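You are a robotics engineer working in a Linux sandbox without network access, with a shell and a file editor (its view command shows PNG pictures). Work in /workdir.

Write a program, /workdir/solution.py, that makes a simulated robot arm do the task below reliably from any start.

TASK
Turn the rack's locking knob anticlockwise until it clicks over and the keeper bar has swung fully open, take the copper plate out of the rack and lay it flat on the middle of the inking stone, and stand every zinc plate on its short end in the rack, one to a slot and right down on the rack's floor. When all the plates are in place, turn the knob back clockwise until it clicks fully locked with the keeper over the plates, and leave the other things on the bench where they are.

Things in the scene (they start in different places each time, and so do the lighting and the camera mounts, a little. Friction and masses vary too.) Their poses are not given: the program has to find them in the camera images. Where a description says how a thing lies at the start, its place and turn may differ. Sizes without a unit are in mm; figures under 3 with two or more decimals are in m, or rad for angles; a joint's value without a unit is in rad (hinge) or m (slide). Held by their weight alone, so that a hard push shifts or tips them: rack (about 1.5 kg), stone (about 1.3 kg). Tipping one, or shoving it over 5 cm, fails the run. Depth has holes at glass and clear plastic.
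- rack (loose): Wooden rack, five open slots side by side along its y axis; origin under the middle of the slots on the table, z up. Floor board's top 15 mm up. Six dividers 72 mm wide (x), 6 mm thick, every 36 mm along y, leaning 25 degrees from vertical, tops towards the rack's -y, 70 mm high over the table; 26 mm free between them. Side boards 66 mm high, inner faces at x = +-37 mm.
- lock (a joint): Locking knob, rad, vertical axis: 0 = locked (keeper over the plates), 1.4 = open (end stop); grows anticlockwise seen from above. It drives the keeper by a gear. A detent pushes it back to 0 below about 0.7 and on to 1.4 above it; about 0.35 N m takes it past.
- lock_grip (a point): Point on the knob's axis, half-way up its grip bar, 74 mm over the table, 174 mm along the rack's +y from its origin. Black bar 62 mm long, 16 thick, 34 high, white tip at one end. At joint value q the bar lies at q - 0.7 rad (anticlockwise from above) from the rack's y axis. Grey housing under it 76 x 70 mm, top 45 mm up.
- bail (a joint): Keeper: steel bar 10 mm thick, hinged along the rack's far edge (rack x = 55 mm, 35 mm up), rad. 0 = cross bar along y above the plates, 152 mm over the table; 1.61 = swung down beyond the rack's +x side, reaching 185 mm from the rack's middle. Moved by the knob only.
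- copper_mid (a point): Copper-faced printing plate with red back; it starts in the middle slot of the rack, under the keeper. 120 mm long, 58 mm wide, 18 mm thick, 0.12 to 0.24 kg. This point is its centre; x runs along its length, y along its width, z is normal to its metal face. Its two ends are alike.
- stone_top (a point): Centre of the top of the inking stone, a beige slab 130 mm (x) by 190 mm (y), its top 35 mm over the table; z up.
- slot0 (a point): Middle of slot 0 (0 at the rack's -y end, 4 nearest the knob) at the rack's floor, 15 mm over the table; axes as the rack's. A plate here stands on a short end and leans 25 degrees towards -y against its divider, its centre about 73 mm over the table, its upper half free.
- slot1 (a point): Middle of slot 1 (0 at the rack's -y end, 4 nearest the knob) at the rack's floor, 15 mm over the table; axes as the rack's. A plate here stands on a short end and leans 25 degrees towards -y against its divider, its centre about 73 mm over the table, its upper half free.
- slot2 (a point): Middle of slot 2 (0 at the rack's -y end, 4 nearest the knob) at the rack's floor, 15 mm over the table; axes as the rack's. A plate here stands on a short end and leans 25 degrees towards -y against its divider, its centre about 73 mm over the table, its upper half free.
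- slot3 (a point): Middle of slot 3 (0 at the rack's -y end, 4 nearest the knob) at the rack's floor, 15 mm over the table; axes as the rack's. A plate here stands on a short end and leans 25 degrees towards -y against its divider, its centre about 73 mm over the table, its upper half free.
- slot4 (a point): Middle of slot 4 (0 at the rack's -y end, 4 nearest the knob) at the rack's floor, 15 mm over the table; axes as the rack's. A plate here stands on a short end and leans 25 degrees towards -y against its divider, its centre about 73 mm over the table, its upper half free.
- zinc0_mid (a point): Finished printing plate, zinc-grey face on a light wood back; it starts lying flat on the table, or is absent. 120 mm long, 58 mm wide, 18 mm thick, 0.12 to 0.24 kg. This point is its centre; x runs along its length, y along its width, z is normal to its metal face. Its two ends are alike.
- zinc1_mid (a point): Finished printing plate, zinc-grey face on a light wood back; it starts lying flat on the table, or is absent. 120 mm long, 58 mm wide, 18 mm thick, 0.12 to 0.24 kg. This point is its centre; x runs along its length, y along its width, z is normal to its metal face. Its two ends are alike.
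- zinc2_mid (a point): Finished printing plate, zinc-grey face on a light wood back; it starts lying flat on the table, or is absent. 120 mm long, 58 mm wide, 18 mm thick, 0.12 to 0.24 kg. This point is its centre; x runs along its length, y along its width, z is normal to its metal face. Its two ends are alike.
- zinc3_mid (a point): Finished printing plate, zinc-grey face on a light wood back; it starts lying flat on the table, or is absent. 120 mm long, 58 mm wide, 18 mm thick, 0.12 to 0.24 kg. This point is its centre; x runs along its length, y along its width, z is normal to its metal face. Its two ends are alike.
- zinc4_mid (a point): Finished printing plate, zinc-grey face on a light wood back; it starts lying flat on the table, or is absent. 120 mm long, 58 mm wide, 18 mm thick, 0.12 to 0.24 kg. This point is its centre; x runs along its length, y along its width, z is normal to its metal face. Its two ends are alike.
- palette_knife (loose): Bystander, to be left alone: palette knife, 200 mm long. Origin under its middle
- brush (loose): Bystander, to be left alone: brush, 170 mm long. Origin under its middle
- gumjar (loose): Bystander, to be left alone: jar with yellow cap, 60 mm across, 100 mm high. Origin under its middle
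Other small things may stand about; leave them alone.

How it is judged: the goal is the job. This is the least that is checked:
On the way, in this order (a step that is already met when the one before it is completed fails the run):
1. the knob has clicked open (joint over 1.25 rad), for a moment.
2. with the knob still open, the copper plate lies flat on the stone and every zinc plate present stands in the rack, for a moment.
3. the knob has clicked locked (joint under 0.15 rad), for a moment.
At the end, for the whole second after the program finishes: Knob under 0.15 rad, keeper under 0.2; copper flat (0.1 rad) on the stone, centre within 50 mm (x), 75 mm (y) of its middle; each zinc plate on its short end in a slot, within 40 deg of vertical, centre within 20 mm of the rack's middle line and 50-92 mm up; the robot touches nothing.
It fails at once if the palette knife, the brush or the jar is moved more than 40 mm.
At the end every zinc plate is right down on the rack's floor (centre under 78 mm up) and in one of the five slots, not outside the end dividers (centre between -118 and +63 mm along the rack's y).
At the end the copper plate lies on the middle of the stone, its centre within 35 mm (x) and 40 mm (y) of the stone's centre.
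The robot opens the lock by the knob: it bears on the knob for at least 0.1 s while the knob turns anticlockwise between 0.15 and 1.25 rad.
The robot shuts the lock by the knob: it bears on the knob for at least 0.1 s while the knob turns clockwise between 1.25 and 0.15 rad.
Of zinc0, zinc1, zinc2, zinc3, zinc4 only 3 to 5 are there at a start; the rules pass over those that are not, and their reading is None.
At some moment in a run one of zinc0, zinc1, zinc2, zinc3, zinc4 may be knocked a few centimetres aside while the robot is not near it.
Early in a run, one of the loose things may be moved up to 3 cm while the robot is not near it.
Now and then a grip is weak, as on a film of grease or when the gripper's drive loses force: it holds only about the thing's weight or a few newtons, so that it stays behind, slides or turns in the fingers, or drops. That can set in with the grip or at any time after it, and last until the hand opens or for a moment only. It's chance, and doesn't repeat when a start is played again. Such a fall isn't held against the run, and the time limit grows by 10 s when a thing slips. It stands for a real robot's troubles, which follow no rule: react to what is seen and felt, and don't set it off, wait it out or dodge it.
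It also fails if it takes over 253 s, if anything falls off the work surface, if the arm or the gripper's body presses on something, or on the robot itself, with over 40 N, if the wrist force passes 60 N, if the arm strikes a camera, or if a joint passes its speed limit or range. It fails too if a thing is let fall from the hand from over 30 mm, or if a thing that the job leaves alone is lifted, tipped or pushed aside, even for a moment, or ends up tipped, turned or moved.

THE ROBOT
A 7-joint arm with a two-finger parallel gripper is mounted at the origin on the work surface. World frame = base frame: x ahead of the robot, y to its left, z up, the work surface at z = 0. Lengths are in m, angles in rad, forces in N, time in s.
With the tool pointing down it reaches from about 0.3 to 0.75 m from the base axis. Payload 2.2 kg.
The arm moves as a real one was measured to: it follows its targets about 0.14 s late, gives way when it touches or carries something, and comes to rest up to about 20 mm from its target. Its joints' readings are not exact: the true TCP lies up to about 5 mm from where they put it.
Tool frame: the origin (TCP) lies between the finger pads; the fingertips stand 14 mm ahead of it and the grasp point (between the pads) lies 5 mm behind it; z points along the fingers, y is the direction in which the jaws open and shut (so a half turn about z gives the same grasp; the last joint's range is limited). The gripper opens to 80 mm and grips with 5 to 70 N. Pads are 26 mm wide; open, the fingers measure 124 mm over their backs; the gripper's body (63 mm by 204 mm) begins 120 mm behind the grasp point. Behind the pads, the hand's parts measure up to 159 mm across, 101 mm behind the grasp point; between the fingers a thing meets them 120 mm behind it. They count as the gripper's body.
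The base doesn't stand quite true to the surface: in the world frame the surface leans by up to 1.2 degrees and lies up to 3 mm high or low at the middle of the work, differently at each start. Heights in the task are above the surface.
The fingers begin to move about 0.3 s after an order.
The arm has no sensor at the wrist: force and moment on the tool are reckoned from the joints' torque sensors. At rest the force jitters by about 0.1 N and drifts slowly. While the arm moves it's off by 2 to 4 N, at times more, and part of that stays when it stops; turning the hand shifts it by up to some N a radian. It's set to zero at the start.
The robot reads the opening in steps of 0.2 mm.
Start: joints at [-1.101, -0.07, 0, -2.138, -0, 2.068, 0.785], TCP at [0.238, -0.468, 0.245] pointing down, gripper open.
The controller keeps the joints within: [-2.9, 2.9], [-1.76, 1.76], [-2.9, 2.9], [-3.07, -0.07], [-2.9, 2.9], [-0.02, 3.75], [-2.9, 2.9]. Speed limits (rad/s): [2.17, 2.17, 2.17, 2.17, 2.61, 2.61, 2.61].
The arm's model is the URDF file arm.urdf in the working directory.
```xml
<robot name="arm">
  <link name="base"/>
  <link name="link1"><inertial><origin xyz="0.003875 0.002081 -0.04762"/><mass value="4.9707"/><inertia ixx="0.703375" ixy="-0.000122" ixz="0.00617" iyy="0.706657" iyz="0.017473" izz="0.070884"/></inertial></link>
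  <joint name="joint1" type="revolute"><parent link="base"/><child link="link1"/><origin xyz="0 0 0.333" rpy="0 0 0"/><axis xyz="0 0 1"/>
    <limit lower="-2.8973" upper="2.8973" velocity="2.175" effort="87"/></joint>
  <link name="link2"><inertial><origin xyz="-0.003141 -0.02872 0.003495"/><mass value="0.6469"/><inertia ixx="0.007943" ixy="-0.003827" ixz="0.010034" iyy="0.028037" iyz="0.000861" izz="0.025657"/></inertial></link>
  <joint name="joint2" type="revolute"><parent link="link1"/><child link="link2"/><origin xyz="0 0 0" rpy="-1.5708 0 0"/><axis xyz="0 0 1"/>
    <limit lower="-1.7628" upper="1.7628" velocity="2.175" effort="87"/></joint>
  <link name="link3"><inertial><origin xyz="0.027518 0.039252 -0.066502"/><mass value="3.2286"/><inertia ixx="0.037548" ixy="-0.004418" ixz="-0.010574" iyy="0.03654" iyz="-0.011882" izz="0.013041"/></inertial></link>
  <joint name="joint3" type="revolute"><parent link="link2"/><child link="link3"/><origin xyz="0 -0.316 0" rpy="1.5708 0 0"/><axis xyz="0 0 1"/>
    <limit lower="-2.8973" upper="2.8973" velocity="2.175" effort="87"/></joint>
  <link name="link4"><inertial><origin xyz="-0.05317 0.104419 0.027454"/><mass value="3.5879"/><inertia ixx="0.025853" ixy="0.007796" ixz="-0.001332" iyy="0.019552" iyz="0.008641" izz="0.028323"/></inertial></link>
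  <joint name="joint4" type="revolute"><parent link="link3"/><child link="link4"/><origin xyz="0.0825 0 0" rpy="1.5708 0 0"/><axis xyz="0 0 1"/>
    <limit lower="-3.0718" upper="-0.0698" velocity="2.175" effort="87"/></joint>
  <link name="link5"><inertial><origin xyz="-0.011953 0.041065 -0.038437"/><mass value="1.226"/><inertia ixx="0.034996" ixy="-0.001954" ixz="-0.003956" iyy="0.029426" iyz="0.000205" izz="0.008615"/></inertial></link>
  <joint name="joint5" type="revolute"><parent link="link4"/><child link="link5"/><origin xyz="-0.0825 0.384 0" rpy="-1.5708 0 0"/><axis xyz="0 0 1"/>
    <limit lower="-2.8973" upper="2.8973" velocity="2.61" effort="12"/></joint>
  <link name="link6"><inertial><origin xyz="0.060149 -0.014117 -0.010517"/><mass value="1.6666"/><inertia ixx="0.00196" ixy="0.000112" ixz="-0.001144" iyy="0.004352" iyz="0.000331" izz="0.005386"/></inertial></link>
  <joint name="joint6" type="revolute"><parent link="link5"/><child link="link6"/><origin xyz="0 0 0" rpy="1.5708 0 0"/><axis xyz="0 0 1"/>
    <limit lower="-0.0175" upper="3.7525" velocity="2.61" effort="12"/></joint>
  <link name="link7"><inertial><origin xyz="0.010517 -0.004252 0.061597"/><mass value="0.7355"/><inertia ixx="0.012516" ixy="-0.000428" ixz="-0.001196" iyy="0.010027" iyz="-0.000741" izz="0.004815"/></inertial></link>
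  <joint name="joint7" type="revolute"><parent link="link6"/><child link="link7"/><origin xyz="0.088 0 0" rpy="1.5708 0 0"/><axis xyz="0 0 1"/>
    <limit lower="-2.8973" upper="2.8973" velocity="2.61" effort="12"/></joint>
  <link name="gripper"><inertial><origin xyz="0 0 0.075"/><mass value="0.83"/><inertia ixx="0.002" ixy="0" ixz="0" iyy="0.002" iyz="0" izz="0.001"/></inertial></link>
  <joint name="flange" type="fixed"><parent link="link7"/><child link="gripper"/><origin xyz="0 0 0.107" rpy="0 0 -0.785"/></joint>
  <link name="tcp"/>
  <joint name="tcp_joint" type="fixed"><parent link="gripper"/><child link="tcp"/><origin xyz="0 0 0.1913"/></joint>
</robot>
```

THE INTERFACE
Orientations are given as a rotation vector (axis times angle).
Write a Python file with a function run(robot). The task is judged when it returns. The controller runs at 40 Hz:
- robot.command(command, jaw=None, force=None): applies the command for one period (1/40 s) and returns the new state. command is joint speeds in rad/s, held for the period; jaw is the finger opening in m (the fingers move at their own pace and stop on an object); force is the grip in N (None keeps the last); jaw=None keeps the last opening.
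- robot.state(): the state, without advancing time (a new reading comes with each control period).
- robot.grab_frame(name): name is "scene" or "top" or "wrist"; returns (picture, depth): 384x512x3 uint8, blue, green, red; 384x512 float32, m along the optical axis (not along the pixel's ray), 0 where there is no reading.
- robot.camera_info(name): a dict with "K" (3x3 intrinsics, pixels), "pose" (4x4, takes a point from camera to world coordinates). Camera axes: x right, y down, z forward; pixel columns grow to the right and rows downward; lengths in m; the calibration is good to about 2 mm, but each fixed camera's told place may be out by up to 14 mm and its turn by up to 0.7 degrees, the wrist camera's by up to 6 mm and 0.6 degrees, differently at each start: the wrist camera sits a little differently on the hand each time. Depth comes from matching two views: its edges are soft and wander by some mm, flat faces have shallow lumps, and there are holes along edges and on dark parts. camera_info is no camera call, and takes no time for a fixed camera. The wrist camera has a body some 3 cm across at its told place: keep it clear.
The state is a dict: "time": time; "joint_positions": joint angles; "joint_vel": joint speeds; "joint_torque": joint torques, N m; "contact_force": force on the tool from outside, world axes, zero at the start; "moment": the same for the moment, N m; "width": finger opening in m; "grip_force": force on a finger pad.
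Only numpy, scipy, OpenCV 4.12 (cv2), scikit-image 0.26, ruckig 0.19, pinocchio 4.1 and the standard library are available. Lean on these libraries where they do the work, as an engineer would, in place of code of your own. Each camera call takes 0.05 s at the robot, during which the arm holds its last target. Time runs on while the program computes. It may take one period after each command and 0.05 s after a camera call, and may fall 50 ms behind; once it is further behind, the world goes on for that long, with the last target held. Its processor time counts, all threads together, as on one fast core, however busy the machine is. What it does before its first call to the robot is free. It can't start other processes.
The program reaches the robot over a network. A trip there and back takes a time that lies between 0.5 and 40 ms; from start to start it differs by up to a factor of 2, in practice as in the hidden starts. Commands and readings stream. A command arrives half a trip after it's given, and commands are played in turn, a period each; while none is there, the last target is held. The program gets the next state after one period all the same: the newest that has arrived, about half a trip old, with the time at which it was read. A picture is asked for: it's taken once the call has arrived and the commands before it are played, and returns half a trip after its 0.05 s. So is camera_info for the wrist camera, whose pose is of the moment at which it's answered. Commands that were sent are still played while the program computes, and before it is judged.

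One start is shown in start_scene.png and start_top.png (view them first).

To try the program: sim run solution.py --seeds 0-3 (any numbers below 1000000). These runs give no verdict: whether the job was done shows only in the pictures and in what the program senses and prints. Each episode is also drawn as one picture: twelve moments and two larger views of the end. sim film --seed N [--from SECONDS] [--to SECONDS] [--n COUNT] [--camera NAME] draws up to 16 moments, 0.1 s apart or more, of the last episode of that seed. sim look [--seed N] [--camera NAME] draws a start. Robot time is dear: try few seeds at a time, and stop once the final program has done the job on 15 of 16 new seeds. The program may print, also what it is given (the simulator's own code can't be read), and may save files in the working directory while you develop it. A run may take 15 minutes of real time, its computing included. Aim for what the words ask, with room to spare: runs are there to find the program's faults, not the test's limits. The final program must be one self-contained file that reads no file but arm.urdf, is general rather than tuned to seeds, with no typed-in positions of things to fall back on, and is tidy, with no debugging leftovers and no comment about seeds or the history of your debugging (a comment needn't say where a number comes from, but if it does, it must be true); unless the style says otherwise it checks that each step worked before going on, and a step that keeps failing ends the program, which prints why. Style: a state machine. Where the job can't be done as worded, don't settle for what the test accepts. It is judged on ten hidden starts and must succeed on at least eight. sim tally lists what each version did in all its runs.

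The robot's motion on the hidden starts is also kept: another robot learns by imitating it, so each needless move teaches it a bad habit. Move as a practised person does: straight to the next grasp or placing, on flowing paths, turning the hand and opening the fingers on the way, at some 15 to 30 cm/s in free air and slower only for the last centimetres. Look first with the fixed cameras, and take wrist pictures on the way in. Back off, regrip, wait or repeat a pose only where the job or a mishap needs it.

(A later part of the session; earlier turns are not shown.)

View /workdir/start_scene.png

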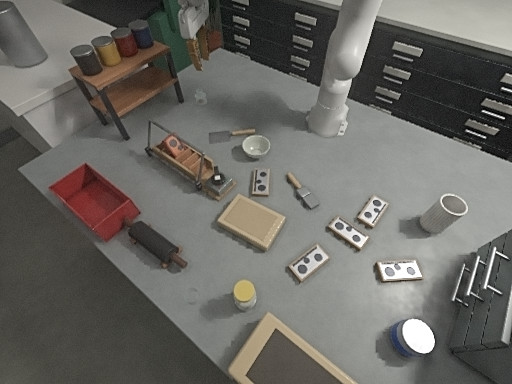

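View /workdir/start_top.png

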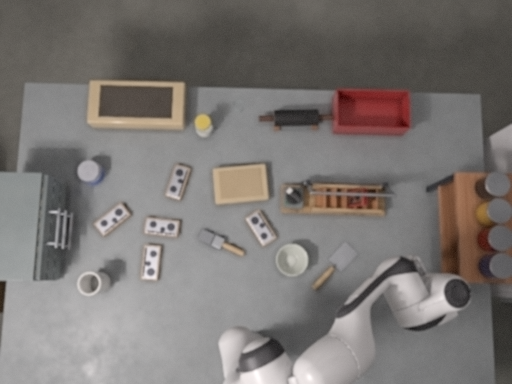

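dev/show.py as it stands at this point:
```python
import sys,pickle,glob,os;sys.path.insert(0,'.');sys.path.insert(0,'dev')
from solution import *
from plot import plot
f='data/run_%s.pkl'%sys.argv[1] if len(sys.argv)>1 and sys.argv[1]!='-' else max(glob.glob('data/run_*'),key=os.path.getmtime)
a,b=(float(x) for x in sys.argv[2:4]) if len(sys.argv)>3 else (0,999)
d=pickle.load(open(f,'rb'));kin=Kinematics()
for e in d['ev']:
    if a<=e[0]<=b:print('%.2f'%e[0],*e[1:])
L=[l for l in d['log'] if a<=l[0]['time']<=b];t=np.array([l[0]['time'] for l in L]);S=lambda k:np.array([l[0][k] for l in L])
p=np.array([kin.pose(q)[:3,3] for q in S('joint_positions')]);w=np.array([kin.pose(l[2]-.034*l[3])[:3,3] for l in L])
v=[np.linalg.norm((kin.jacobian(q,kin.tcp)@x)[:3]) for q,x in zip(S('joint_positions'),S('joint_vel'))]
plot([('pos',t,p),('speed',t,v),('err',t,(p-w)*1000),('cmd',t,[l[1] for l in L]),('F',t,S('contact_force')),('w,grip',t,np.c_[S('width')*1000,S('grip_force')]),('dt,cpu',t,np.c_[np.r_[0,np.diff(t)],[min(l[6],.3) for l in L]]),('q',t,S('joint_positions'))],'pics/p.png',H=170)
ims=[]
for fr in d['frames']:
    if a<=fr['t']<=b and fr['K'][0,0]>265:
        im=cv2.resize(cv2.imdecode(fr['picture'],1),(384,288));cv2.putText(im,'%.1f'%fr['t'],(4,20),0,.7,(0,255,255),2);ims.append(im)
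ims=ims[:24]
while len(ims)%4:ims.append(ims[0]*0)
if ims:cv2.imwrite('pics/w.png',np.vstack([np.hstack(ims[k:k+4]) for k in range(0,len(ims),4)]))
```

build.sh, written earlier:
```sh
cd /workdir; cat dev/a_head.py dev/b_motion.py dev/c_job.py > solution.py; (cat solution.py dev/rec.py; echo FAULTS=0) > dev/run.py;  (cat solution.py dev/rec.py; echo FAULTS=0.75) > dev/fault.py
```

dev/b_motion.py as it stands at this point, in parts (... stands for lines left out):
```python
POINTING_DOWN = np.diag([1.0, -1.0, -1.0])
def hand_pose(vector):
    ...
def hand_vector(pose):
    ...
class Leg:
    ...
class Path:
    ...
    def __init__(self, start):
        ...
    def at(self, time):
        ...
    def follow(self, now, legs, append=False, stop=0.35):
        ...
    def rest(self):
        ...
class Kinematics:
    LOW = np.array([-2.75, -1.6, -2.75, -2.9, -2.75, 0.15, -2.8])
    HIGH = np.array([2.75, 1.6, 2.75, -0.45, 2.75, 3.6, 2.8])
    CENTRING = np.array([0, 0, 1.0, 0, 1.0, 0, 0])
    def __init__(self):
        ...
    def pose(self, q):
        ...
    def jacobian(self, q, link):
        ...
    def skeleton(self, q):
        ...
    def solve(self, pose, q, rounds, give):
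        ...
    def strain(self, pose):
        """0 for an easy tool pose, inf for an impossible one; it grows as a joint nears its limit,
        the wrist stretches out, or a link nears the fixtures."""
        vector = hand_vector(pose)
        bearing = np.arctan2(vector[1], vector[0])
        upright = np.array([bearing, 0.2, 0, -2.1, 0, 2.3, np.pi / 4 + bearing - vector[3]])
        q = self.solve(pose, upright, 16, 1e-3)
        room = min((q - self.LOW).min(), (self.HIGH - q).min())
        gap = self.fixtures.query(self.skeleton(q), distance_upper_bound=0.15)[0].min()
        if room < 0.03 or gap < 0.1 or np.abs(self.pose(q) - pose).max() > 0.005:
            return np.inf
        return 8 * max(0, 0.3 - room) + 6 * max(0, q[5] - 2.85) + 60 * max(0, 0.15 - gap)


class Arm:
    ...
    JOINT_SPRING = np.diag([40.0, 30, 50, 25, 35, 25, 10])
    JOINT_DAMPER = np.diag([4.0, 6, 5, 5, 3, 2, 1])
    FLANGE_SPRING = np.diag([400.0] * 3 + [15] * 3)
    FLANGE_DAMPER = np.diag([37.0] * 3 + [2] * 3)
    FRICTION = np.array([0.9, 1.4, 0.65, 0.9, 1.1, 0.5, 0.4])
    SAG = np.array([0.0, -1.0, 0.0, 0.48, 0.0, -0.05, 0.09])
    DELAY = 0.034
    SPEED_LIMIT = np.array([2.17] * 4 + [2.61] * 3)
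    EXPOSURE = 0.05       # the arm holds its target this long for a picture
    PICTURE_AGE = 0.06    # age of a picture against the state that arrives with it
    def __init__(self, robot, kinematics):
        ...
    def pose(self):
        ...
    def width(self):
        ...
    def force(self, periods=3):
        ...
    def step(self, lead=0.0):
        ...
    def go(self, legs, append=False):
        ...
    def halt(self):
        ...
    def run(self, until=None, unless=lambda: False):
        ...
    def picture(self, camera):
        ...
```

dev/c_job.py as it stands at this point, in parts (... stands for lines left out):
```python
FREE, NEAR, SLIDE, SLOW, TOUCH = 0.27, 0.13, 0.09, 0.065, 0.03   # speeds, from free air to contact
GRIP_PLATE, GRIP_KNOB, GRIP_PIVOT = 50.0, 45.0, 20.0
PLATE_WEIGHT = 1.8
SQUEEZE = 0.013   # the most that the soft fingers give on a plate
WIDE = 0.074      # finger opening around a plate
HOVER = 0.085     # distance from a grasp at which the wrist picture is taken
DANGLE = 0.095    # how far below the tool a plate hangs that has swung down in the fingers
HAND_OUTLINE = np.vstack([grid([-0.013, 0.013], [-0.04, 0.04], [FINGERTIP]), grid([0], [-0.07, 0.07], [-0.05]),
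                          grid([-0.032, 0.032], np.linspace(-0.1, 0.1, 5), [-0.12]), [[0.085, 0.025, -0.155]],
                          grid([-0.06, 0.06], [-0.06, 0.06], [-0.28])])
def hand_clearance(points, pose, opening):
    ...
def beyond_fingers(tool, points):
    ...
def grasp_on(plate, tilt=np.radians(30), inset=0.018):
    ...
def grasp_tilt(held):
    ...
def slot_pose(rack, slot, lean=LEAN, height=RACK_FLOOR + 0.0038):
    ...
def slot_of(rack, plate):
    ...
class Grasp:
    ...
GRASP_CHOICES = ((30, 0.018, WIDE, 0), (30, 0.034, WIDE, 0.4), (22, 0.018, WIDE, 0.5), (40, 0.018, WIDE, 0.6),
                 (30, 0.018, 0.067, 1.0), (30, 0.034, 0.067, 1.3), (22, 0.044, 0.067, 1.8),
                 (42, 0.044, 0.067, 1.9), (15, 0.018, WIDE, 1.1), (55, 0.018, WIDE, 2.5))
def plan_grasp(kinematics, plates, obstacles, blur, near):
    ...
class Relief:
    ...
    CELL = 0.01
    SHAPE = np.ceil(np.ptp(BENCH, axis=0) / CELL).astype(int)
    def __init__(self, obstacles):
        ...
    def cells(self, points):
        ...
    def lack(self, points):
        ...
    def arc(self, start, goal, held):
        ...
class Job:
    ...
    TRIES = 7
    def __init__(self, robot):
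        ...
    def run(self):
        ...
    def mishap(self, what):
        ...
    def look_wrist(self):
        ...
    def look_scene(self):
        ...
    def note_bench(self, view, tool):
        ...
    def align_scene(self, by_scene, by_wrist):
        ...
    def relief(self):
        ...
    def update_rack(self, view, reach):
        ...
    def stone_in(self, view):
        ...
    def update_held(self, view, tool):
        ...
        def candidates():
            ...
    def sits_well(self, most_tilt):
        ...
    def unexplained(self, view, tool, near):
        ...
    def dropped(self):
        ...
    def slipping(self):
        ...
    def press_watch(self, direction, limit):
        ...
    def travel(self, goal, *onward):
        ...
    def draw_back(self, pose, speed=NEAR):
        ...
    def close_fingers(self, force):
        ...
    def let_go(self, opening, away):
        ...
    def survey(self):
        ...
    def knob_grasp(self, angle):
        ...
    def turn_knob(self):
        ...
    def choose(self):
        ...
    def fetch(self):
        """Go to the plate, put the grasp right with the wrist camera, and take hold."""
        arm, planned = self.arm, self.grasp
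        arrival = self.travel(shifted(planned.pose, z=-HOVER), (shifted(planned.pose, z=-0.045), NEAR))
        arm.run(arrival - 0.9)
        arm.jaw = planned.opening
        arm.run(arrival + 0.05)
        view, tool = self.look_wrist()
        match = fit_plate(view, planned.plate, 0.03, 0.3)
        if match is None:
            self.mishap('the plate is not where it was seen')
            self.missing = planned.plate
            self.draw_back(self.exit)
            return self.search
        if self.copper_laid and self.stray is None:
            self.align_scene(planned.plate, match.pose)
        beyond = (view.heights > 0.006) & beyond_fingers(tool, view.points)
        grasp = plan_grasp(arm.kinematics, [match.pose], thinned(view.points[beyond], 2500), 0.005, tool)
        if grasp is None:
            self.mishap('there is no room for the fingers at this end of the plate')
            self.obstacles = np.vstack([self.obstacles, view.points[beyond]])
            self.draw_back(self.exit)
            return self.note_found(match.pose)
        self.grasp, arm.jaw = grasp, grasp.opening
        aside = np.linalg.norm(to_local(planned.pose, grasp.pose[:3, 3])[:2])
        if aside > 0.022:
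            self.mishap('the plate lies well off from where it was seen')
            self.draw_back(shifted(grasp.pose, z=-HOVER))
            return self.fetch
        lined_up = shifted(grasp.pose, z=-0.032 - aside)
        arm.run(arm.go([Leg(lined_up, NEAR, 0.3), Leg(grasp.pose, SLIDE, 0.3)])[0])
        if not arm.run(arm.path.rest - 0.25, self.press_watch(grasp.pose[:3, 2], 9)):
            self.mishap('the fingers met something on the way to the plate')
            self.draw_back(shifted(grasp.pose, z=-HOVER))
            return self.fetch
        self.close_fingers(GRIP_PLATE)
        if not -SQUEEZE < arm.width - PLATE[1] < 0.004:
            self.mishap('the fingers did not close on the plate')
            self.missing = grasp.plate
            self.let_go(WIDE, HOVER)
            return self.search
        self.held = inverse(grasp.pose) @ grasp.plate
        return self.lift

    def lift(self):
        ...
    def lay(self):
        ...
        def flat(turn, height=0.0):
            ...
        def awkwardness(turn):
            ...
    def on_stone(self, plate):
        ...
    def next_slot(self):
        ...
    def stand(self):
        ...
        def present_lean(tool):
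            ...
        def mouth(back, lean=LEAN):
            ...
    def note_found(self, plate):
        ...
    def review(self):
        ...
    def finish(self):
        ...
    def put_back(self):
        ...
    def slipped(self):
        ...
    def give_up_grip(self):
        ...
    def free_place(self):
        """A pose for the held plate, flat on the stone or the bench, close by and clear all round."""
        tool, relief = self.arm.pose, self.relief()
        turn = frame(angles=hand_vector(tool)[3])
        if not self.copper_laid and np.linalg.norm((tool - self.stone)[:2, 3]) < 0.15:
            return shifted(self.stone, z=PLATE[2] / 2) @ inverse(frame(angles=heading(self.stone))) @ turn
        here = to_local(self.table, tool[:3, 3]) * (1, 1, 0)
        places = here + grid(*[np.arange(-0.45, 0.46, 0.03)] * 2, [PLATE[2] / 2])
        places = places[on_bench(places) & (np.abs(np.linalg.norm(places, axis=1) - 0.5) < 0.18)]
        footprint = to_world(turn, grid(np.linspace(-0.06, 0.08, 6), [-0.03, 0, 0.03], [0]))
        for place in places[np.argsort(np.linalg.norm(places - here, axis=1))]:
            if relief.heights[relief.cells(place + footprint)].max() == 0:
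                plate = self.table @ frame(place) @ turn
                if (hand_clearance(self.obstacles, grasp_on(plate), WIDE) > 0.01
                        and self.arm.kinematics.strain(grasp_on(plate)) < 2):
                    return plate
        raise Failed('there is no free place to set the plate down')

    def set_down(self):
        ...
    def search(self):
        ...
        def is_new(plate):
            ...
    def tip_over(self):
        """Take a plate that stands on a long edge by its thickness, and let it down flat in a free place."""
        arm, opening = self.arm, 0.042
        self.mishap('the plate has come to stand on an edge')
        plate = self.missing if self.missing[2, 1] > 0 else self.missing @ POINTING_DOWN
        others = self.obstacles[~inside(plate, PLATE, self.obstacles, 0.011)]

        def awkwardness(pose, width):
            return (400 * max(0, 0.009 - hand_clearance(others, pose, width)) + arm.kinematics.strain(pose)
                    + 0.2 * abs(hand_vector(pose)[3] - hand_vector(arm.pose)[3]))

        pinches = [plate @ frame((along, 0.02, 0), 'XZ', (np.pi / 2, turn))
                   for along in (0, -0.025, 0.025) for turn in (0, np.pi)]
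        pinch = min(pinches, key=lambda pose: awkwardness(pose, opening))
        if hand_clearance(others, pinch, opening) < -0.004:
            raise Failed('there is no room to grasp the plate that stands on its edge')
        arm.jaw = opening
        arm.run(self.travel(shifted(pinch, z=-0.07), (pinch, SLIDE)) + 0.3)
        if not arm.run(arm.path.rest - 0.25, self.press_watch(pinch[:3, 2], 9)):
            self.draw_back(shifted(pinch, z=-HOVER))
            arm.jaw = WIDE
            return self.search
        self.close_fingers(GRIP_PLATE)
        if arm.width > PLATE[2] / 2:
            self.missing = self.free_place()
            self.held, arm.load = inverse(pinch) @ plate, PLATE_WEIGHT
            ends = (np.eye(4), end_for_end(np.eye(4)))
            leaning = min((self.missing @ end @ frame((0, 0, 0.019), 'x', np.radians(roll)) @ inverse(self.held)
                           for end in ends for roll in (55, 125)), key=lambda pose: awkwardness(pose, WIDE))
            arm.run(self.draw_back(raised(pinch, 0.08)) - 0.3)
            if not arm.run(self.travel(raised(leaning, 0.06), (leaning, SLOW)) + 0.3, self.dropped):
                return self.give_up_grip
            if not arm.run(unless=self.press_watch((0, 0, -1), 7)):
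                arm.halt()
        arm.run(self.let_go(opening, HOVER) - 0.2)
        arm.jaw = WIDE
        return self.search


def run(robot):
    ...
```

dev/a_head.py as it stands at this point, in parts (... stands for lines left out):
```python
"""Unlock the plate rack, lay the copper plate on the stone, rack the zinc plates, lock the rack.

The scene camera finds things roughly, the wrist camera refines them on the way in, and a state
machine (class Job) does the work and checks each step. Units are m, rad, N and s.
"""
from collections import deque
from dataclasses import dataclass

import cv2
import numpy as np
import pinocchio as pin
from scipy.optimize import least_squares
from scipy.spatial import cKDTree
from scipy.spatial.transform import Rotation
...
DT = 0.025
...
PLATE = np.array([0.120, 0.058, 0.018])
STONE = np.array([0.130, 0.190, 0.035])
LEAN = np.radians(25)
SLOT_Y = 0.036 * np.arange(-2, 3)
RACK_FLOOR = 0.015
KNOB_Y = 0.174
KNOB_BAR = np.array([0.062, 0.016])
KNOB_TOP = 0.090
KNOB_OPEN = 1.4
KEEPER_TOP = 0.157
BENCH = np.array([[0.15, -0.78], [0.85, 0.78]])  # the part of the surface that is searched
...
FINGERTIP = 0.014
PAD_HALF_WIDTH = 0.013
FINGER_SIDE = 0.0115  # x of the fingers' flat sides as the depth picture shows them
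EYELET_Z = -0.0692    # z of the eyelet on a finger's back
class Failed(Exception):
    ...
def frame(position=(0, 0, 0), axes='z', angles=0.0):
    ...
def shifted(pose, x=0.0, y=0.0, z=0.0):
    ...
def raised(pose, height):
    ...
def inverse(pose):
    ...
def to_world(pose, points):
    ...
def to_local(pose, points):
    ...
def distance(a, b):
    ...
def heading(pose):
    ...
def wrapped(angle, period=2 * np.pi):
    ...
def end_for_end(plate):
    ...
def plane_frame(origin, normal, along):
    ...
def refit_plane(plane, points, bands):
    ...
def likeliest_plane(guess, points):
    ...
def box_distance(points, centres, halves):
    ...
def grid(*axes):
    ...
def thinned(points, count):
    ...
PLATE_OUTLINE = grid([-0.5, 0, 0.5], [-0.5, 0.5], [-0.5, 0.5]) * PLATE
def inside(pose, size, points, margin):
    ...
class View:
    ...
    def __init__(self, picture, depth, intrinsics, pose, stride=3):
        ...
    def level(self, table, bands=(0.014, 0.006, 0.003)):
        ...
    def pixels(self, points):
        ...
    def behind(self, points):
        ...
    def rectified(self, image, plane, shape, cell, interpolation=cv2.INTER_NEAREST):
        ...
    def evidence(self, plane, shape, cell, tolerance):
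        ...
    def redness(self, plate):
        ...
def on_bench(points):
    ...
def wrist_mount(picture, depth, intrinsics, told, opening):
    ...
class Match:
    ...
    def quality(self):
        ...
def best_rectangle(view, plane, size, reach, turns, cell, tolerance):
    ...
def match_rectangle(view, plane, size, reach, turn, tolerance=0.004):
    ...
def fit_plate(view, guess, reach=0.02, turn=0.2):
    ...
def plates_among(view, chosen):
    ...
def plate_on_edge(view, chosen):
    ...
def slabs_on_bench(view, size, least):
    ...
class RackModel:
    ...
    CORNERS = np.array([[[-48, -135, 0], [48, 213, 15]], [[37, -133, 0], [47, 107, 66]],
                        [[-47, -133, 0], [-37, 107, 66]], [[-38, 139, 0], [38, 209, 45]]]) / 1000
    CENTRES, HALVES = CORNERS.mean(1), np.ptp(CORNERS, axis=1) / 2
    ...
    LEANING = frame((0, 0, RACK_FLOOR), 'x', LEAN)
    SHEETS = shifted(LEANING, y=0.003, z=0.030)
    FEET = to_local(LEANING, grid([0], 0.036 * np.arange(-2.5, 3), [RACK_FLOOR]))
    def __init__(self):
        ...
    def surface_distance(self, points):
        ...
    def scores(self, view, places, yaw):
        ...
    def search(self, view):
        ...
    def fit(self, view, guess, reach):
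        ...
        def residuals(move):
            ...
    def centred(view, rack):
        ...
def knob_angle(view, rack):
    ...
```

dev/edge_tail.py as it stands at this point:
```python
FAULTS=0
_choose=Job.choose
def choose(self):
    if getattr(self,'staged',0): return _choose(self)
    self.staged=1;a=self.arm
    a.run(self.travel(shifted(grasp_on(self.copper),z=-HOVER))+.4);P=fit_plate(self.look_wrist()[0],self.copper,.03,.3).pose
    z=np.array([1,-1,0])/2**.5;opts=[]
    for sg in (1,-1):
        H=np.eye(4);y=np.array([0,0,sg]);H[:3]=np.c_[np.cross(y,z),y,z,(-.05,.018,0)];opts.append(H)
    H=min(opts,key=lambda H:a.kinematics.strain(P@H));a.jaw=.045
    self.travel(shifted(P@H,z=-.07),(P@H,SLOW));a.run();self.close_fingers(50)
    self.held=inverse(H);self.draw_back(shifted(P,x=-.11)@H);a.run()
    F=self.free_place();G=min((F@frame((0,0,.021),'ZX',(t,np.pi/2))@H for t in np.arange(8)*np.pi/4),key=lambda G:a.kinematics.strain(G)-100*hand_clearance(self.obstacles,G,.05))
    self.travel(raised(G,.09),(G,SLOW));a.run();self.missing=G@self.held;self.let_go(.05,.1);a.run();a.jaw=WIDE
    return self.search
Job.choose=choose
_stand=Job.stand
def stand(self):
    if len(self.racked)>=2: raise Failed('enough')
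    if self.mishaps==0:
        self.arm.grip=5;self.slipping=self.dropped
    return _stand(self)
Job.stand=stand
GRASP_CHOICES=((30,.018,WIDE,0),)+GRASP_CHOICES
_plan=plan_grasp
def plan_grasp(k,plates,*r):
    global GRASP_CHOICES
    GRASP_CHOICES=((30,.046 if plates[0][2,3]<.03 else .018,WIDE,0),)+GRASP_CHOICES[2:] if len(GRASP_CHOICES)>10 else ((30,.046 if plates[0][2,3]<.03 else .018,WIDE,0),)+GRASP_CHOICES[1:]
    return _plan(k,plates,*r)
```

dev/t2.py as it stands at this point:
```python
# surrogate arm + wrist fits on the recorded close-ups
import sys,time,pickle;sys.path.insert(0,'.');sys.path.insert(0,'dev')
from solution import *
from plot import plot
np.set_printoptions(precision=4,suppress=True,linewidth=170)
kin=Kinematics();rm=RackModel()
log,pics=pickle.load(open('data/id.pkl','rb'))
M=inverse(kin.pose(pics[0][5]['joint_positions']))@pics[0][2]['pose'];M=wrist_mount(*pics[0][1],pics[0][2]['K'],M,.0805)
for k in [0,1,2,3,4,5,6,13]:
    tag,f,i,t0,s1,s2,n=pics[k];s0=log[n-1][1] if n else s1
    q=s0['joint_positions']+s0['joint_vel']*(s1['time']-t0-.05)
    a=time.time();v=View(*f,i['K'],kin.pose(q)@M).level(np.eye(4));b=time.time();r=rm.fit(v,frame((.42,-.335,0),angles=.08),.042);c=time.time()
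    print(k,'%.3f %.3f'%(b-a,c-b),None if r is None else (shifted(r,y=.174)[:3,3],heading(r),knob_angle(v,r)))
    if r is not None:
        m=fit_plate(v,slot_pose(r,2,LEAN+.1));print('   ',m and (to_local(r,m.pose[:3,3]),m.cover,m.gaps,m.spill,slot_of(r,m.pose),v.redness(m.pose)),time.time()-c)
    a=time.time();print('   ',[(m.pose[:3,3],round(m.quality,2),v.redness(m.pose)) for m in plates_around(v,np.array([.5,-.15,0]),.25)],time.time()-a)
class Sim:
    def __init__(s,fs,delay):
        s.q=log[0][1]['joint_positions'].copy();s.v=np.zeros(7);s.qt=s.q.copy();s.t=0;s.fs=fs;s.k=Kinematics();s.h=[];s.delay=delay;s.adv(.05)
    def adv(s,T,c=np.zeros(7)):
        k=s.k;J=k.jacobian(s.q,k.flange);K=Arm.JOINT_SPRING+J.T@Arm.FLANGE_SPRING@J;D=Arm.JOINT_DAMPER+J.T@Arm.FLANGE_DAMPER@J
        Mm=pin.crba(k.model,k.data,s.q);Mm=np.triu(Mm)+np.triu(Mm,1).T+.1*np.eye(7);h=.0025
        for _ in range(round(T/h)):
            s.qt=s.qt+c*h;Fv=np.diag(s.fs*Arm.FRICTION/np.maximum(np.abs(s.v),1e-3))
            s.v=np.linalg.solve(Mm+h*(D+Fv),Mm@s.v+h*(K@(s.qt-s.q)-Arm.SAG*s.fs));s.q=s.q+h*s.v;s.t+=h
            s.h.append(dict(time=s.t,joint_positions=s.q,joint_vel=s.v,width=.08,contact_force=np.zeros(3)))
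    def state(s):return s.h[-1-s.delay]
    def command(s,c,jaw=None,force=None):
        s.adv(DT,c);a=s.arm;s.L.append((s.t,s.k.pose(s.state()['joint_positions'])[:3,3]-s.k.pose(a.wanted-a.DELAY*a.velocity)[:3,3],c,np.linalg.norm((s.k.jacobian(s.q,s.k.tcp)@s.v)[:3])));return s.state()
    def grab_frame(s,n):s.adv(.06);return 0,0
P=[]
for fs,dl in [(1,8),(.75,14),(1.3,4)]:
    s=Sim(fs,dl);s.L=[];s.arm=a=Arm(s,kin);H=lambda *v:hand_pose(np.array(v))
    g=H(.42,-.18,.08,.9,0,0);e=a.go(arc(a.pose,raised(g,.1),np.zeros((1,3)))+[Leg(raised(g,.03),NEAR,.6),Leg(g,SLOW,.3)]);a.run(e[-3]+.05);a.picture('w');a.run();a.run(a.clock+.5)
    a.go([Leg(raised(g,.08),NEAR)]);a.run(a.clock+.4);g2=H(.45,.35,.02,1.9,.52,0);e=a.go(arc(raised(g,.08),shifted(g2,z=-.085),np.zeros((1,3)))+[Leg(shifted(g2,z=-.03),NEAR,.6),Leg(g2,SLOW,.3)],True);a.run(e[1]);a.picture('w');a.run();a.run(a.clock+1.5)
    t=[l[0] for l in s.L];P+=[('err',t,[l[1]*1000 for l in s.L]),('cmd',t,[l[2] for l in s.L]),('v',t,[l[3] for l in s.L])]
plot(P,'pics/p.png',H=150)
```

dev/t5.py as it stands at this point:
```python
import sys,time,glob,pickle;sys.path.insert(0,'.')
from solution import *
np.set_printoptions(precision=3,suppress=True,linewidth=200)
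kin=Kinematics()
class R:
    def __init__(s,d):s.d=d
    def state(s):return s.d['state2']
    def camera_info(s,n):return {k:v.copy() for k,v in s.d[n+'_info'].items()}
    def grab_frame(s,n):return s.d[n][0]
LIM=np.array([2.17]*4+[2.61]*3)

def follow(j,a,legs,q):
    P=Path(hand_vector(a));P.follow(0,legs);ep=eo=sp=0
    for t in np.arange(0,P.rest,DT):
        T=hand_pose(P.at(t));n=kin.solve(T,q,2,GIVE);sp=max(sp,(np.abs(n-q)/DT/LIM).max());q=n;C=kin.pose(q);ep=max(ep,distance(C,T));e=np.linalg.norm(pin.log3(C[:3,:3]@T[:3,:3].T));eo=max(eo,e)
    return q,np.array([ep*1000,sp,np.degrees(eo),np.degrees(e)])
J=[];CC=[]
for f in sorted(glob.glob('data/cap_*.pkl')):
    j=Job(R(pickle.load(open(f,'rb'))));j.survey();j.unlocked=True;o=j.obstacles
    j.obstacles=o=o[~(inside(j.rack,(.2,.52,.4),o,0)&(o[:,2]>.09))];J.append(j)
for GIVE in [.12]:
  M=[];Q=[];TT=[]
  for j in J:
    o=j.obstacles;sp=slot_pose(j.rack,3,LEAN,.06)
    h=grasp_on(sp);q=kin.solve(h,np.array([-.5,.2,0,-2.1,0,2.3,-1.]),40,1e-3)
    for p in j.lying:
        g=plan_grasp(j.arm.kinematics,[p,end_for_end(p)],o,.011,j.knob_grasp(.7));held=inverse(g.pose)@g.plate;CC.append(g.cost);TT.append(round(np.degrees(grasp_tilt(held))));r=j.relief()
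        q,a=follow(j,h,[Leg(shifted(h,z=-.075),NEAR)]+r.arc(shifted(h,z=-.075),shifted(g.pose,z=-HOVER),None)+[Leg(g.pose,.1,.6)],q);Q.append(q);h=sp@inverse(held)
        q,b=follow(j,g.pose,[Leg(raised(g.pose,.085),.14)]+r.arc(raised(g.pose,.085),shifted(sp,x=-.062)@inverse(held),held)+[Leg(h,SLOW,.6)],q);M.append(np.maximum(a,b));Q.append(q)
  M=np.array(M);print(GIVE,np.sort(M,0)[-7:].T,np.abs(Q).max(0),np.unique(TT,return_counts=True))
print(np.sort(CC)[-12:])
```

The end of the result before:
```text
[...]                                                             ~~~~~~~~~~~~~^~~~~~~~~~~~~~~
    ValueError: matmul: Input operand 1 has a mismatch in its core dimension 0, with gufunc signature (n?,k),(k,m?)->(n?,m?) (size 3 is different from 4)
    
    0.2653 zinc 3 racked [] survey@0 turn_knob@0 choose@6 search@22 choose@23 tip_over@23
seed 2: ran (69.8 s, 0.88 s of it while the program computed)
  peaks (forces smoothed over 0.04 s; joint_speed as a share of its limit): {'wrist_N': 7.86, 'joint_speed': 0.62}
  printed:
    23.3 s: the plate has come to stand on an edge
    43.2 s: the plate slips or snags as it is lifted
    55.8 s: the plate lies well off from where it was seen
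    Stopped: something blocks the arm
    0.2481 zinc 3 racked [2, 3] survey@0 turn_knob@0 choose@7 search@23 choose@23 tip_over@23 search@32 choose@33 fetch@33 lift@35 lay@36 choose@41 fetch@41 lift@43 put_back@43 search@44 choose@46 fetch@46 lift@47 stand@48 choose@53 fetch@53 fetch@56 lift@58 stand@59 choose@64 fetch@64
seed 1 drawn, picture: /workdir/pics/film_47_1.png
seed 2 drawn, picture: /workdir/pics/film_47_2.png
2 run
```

```bash
cd /workdir; python dev/show.py 0.2481 22 70 | grep -v -e 'fit_plate None' -e ' fit d'
```

View /workdir/pics/p.png

View /workdir/pics/film_47_2.png

```text
22.69 STATE search
23.38 STATE choose
23.38 plan_grasp None
23.38 STATE tip_over
23.38 mishap the plate has come to stand on an edge
31.92 STATE search
32.68 fit_plate d=[0.0, 0.0, 0.0] cover 0.90 gaps 0.01 spill 0.02 rackframe [-321.6, -163.1, 10.4] nz 90.0
32.68 fit_plate d=[0.6, 0.9, 0.8] cover 0.42 gaps 0.03 spill 0.07 rackframe [-283.4, -173.3, -7.2] nz 3.2
32.68 STATE choose
32.68 plan_grasp cost 2.63 open 0.074 vec [ 0.108 -0.377  0.014 -0.053  0.524  0.   ]
32.68 STATE fetch
33.99 fit_plate d=[-1.8, 3.1, 0.2] cover 0.91 gaps 0.04 spill 0.00 rackframe [-324.1, -160.5, 10.6] nz 89.4
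33.99 plan_grasp cost 1.37 open 0.074 vec [ 0.107 -0.373  0.014 -0.074  0.52   0.012]
35.24 STATE lift
35.77 fit_plate d=[-0.0, -0.1, 0.7] cover 0.92 gaps 0.04 spill 0.01 rackframe [-323.2, -162.1, 49.0] nz 89.6
35.77 update_held (True, [39.9, 0.0, 36.8], np.float64(30.2))
35.77 STATE lay
38.77 fit_plate d=[-0.0, -0.0, -0.2] cover 0.91 gaps 0.04 spill 0.01 rackframe [83.5, 351.6, 120.1] nz 88.6
38.77 update_held (True, [39.8, 0.0, 37.0], np.float64(30.2))
40.69 fit_plate d=[-1.8, -0.0, -0.8] cover 0.94 gaps 0.04 spill 0.00 rackframe [87.7, 347.0, 42.5] nz 89.2
40.69 STATE choose
40.69 plan_grasp cost 1.00 open 0.074 vec [ 0.575  0.11   0.025  2.185  0.542 -0.021]
40.69 STATE fetch
41.80 fit_plate d=[-8.0, 1.3, -1.9] cover 0.91 gaps 0.04 spill 0.00 rackframe [-109.6, 455.2, 10.5] nz 89.3
41.80 plan_grasp cost 0.10 open 0.074 vec [ 0.579  0.104  0.024  2.196  0.527 -0.013]
43.10 STATE lift
43.25 mishap the plate slips or snags as it is lifted
43.25 STATE put_back
44.18 STATE search
45.52 fit_plate d=[0.1, -0.1, -0.0] cover 0.93 gaps 0.04 spill 0.00 rackframe [-109.7, 456.5, 9.3] nz 89.1
45.52 fit_plate d=[0.0, -0.2, -0.0] cover 0.92 gaps 0.02 spill 0.05 rackframe [-247.3, 585.2, 9.7] nz 89.0
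45.57 fit_plate d=[1.0, -1.3, 1.4] cover 0.44 gaps 0.01 spill 0.04 rackframe [-230.6, 579.9, -6.5] nz 6.1
45.57 fit_plate d=[0.1, -1.2, 2.7] cover 0.36 gaps 0.05 spill 0.05 rackframe [-327.8, 476.9, -7.3] nz 2.0
45.57 STATE choose
45.57 plan_grasp cost 0.99 open 0.074 vec [ 0.579  0.105  0.023  2.199  0.526 -0.019]
45.57 STATE fetch
46.03 fit_plate d=[0.0, 0.0, 0.2] cover 0.93 gaps 0.04 spill 0.00 rackframe [-109.8, 456.4, 9.6] nz 89.3
46.03 plan_grasp cost 0.08 open 0.074 vec [ 0.579  0.105  0.023  2.197  0.527 -0.014]
47.31 STATE lift
47.84 fit_plate d=[0.8, -0.0, -0.7] cover 0.91 gaps 0.04 spill 0.01 rackframe [-109.0, 457.2, 47.4] nz 87.6
47.84 update_held (True, [40.0, 0.0, 38.5], np.float64(32.2))
47.84 STATE stand
49.50 fit_plate d=[0.1, -0.1, 0.6] cover 0.90 gaps 0.03 spill 0.01 rackframe [-35.3, 125.8, 178.7] nz 48.6
49.50 update_held (True, [40.4, 0.0, 38.0], np.float64(31.5))
50.23 fit_plate d=[0.1, -0.1, 0.4] cover 0.91 gaps 0.03 spill 0.01 rackframe [1.0, -62.8, 163.1] nz 27.2
50.23 update_held (True, [40.6, 0.0, 37.7], np.float64(31.1))
51.92 fit_plate d=[0.2, -0.0, 1.4] cover 0.58 gaps 0.01 spill 0.02 rackframe [0.9, -25.6, 73.7] nz 27.5
51.92 update_held (True, [41.6, 0.0, 36.6], np.float64(29.5))
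52.97 fit_plate d=[1.9, -1.1, -0.8] cover 0.58 gaps 0.03 spill 0.01 rackframe [1.1, -30.6, 69.3] nz 33.5
52.97 STATE choose
52.97 plan_grasp cost 1.73 open 0.074 vec [ 0.306  0.323  0.029  2.251  0.401 -0.02 ]
52.97 STATE fetch
55.75 fit_plate d=[-3.2, 1.2, -4.1] cover 0.92 gaps 0.05 spill 0.00 rackframe [-404.1, 566.6, 12.2] nz 88.8
55.75 plan_grasp cost 0.15 open 0.074 vec [ 0.325  0.297  0.025  2.255  0.528 -0.024]
55.75 mishap the plate lies well off from where it was seen
55.75 STATE fetch
56.71 fit_plate d=[0.0, -1.2, -0.7] cover 0.92 gaps 0.05 spill 0.00 rackframe [-403.4, 567.6, 11.5] nz 88.9
56.71 plan_grasp cost 0.08 open 0.074 vec [ 0.326  0.297  0.025  2.254  0.53  -0.022]
57.98 STATE lift
58.52 fit_plate d=[0.7, 0.0, -2.5] cover 0.90 gaps 0.04 spill 0.01 rackframe [-402.3, 571.2, 46.9] nz 87.5
58.52 update_held (True, [38.9, -0.0, 39.9], np.float64(32.6))
58.52 STATE stand
60.78 fit_plate d=[-1.1, -0.0, 0.8] cover 0.89 gaps 0.03 spill 0.01 rackframe [-101.4, 133.6, 176.1] nz 43.3
60.78 update_held (True, [38.5, 0.0, 38.7], np.float64(31.6))
61.52 fit_plate d=[0.1, -0.0, 0.4] cover 0.90 gaps 0.04 spill 0.01 rackframe [-0.4, -29.6, 164.6] nz 26.7
61.52 update_held (True, [38.7, 0.0, 38.4], np.float64(31.2))
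63.23 fit_plate d=[1.4, 0.0, 1.7] cover 0.57 gaps 0.02 spill 0.02 rackframe [0.3, 10.6, 73.2] nz 27.6
63.23 update_held (True, [40.8, -0.0, 37.7], np.float64(29.4))
64.29 fit_plate d=[2.5, -1.2, -0.6] cover 0.58 gaps 0.03 spill 0.00 rackframe [1.2, 5.8, 68.8] nz 33.7
64.29 STATE choose
64.29 plan_grasp cost 2.32 open 0.074 vec [ 0.459  0.39   0.032  4.047  0.501 -0.014]
64.29 STATE fetch
68.06 fit_plate d=[-3.0, -1.7, -4.3] cover 0.92 gaps 0.04 spill 0.00 rackframe [-283.3, 616.6, 11.1] nz 88.9
68.06 plan_grasp cost 0.46 open 0.074 vec [ 0.46   0.394  0.027  4.043  0.504 -0.005]
```

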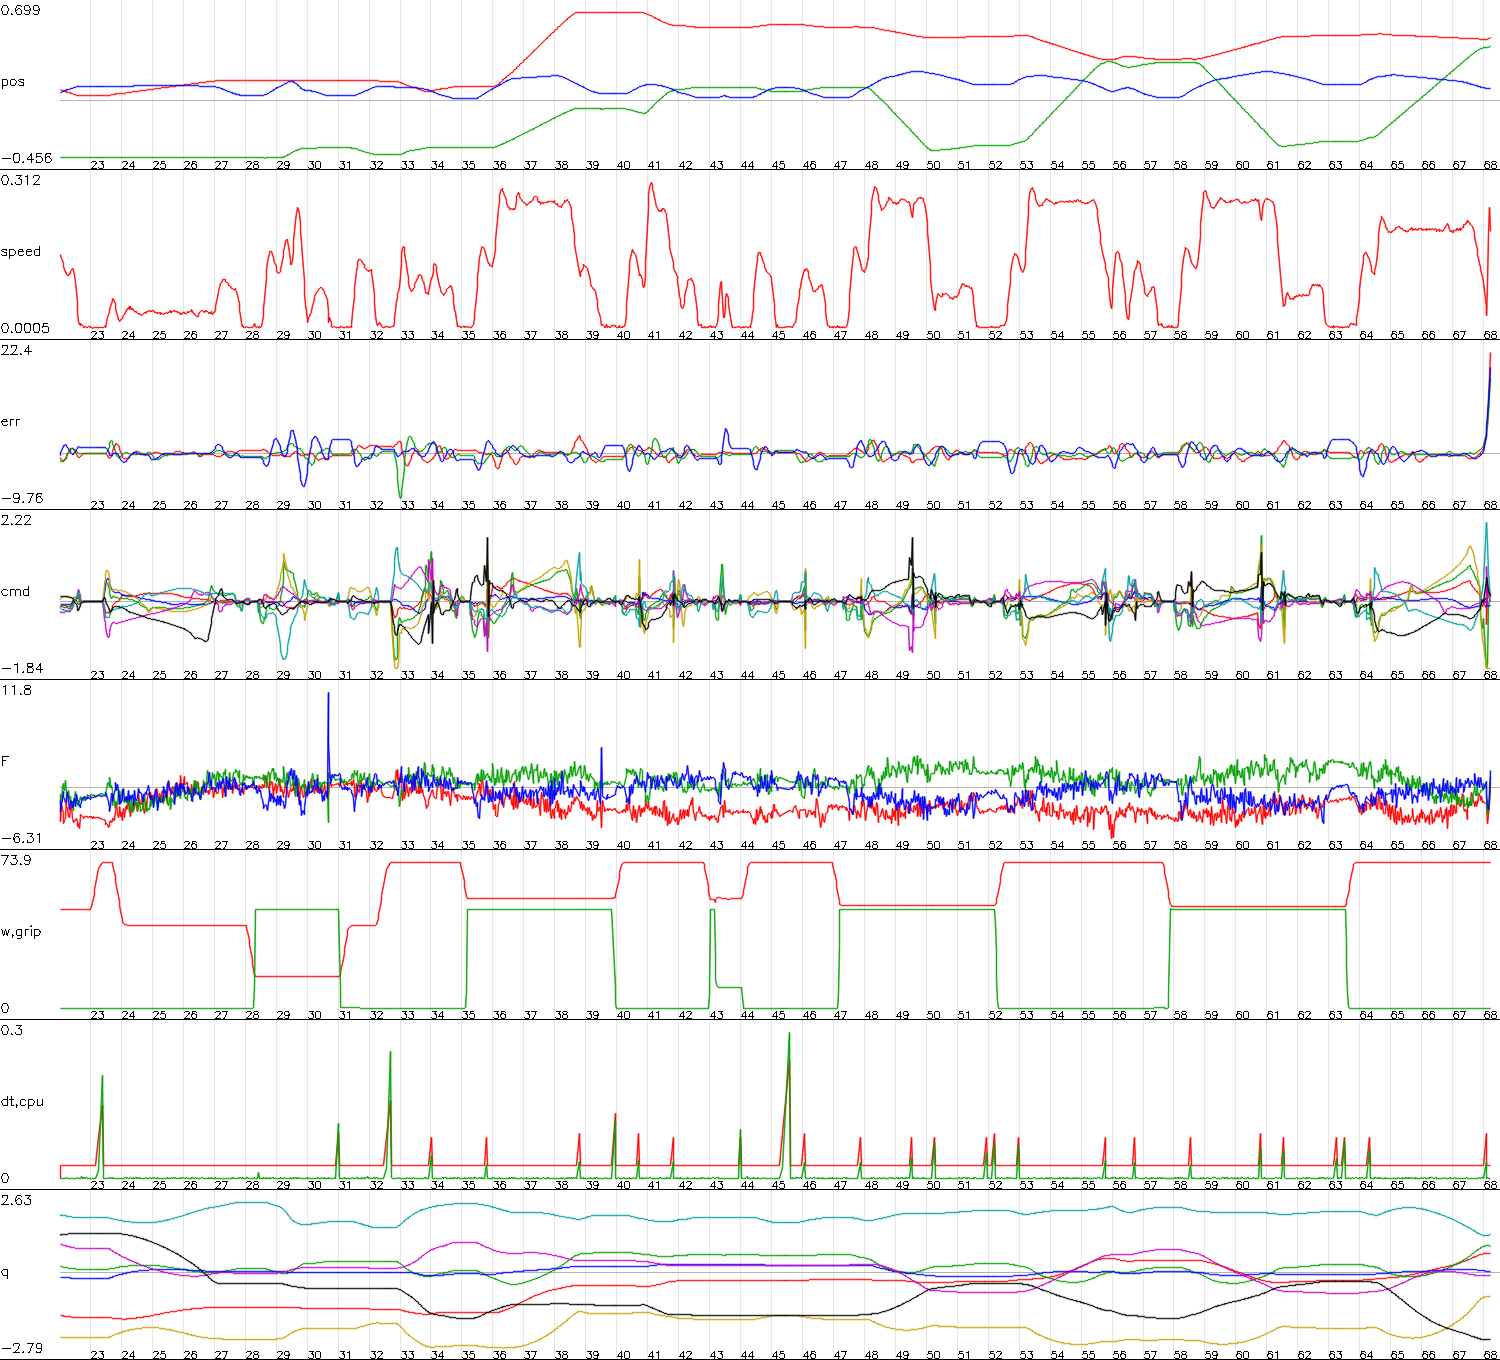

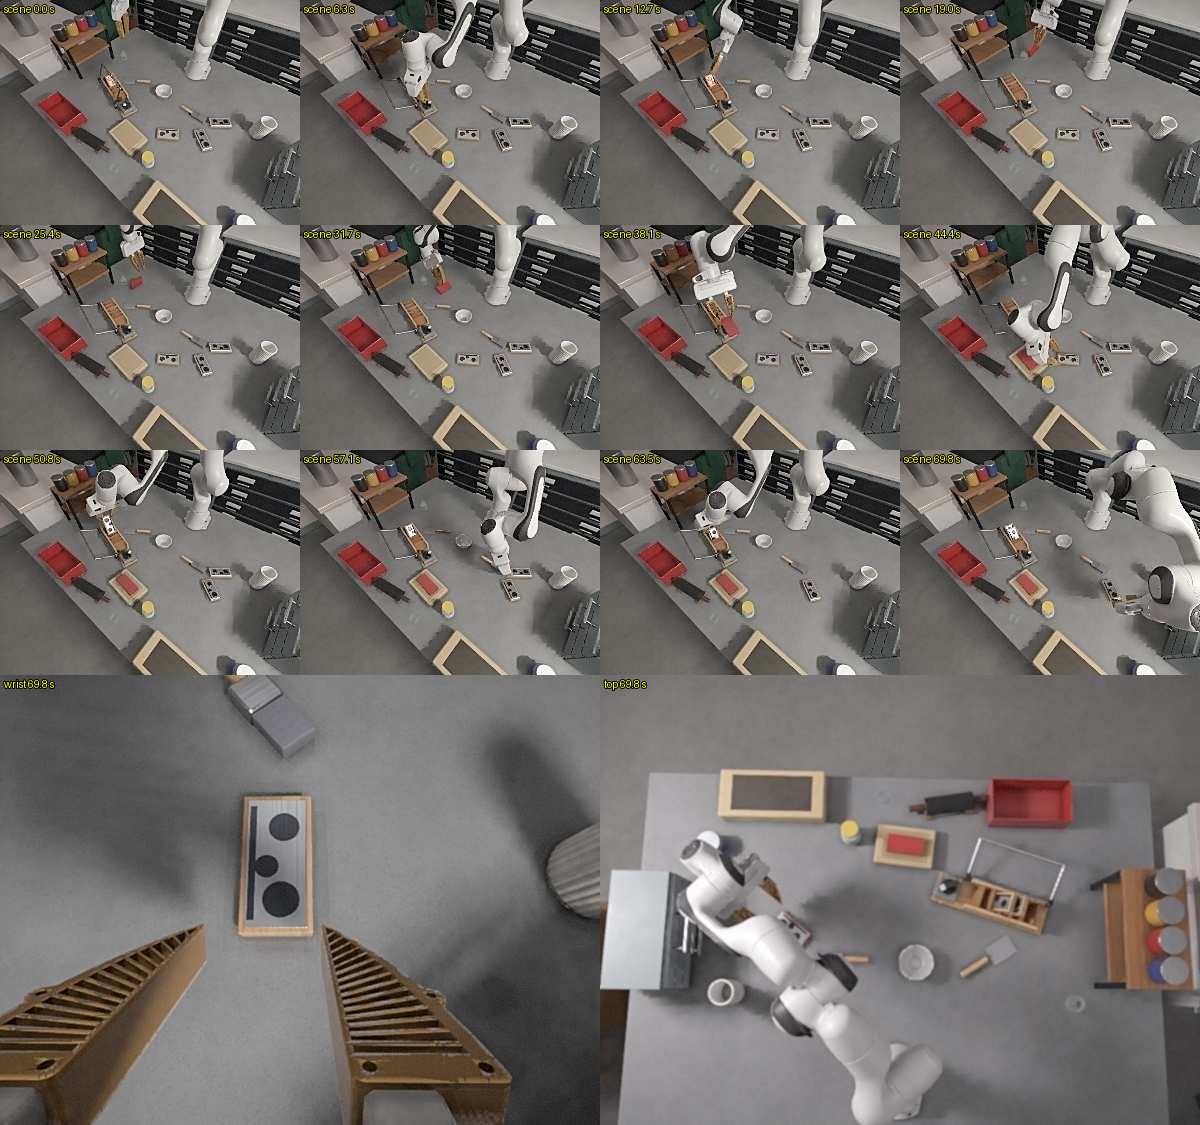

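```bash
cd /workdir; python - <<'E'
def rep(a,b):
    global s
    assert s.count(a)==1,(a,s.count(a));s=s.replace(a,b)
p='dev/b_motion.py';s=open(p).read()
rep("the wrist stretches out, or","the elbow or the wrist stretches out, or")
rep("        return 8 * max(0, 0.3 - room) + 6 * max(0, q[5] - 2.85) + 60 * max(0, 0.15 - gap)\n","        return np.maximum([0.3 - room, q[3] + 1.35, q[5] - 2.85, 0.15 - gap], 0) @ (8, 4, 6, 60)\n")
open(p,'w').write(s)
p='dev/c_job.py';s=open(p).read()
rep("self.missing @ POINTING_DOWN","self.missing @ frame(axes='x', angles=np.pi)")
a=s.index("        beyond = (view.heights > 0.006)");b=s.index("        self.grasp, arm.jaw = grasp, grasp.opening")
s=s[:a]+'''        points = thinned(view.points[(view.heights > 0.006) & beyond_fingers(tool, view.points)], 2500)
        grasp = replace(planned, plate=match.pose, pose=match.pose @ inverse(planned.plate) @ planned.pose)
        if hand_clearance(points[~inside(match.pose, PLATE, points, 0.005)], grasp.pose, grasp.opening) < 0.004:
            grasp = plan_grasp(arm.kinematics, [match.pose], points, 0.005, tool)
        if grasp is None:
            self.mishap('there is no room for the fingers at this end of the plate')
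            self.obstacles = np.vstack([self.obstacles, points])
            self.draw_back(self.exit)
            return self.note_found(match.pose)
'''+s[b:]
rep("self.mishap('the plate lies well off from where it was seen')","self.mishap('the grasp lies well off from where it was planned')")
rep('''        footprint = to_world(turn, grid(np.linspace(-0.06, 0.08, 6), [-0.03, 0, 0.03], [0]))
''','''        footprint = to_world(turn, grid(np.linspace(-0.06, 0.08, 6), [-0.03, 0, 0.03], [0]))
        around = to_world(turn, grid(np.arange(-0.15, 0.11, 0.008), np.arange(-0.08, 0.081, 0.008), [0]))
''')
rep('''            if relief.heights[relief.cells(place + footprint)].max() == 0:
''','''            # Glass shows only as a hole in the depth picture.
            if (relief.heights[relief.cells(place + footprint)].max() == 0
                    and np.mean(self.scene.behind(to_world(self.table, place + around)) == -1) < 0.03):
''')
open(p,'w').write(s)
p='dev/a_head.py';s=open(p).read()
rep("import dataclass","import dataclass, replace")
open(p,'w').write(s)
s=open('dev/edge_tail.py').read()
s=s.replace("    if self.mishaps==0:\n","    if self.mishaps<2:\n").replace("_plan(k,plates,*r)","_plan(k,plates,*r)")
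open('dev/edge_tail.py','w').write(s)
t=open('dev/t2.py').read();sim=t[t.index('class Sim'):t.index('P=[]')].replace("log[0][1]['joint_positions'].copy()","Q0.copy()")
s=open('dev/t5.py').read();s=s[:s.index('def follow')]+sim+'''
out=[];nf=[]
for f in sorted(glob.glob('data/cap_*.pkl')):
    j=Job(R(pickle.load(open(f,'rb'))));j.survey();j.unlocked=True;o=j.obstacles;k=j.arm.kinematics
    j.obstacles=o=o[~(inside(j.rack,(.2,.52,.4),o,0)&(o[:,2]>.09))];sp=slot_pose(j.rack,3,LEAN,.06);h=grasp_on(sp)
    Q0=kin.solve(h,np.array([-.5,.2,0,-2.1,0,2.3,-1.]),40,1e-3);s=Sim(1,8);s.L=[];s.arm=a=j.arm=Arm(s,k);j.exit=h
    for p in j.lying:
        g=plan_grasp(k,[p,end_for_end(p)],o,.011,j.knob_grasp(.7));held=inverse(g.pose)@g.plate;n=len(s.L);m=len(s.h);j.held=None
        a.run(j.draw_back(shifted(a.pose,z=-.075))-.3);a.picture(0);a.run(j.travel(shifted(g.pose,z=-HOVER),(shifted(g.pose,z=-.045),NEAR))+.05);a.picture(0)
        a.run(a.go([Leg(shifted(g.pose,z=-.035),NEAR,.3),Leg(g.pose,SLIDE,.3)])[0]);n2=len(s.L);a.run();n3=len(s.L);j.held=held
        a.run(j.draw_back(raised(g.pose,.085),.14)-.35);a.picture(0);H=lambda b:shifted(sp,x=-b)@inverse(held);t=j.travel(H(.062),(H(.035),SLOW));a.run(t-1.2)
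        t0=time.time();P=j.free_place();nf.append((np.linalg.norm((P-a.pose)[:2,3]),time.time()-t0))
        a.run(t-.7);a.picture(0);a.run(t+.05);a.picture(0);a.run(a.go([Leg(H(.028),SLOW,.3),Leg(H(0),SLOW,.2)])[0]+.1);n4=len(s.L);a.run()
        E=np.linalg.norm([l[1] for l in s.L],axis=1)*1000;V=np.abs([x['joint_vel'] for x in s.h[m:]])/LIM;Q=np.array([x['joint_positions'] for x in s.h[m:]])
        out.append([E[n:].max(),E[n2:n3].max(),E[n4:].max(),V.max(),Q[:,3].max(),Q[:,5].max(),g.cost,np.degrees(grasp_tilt(held))])
out=np.array(out);print(np.sort(out,0)[-6:].T,np.median(out,0),np.unique(out[:,-1].round(),return_counts=True));print(out[np.argsort(out[:,0])[-5:]]);print(np.percentile(nf,[50,90,100],axis=0))
'''
open('dev/t9.py','w').write(s)
E
sh dev/build.sh; OMP_NUM_THREADS=1 python dev/t9.py
```

```text
[[ 9.795 10.081 10.174 10.787 10.893 14.694]
 [ 4.847  5.061  5.313  5.781  5.929  6.915]
 [ 1.834  1.933  1.983  2.008  2.254  2.262]
 [ 0.701  0.707  0.723  0.725  0.747  0.747]
 [-1.421 -1.419 -1.415 -1.394 -1.343 -1.248]
 [ 2.881  2.892  2.906  2.933  2.95   2.98 ]
 [ 2.743  2.814  2.876  3.192  3.315  3.939]
 [30.    30.    30.    30.    30.    40.   ]] [ 4.197  2.037  1.236  0.443 -1.817  2.538  1.457 30.   ] (array([15., 22., 30., 40.]), array([14, 12, 74,  1]))
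[[10.081  5.313  1.252  0.577 -1.472  2.669  2.609 22.   ]
 [10.174  5.781  0.574  0.594 -1.421  2.419  1.655 30.   ]
 [10.787  5.061  2.008  0.477 -1.424  2.38   1.587 30.   ]
 [10.893  5.929  1.208  0.564 -1.563  2.445  1.704 30.   ]
 [14.694  6.915  0.857  0.598 -1.343  2.461  2.53  30.   ]]
[[0.123 0.004]
 [0.299 0.008]
 [0.444 0.033]]
```

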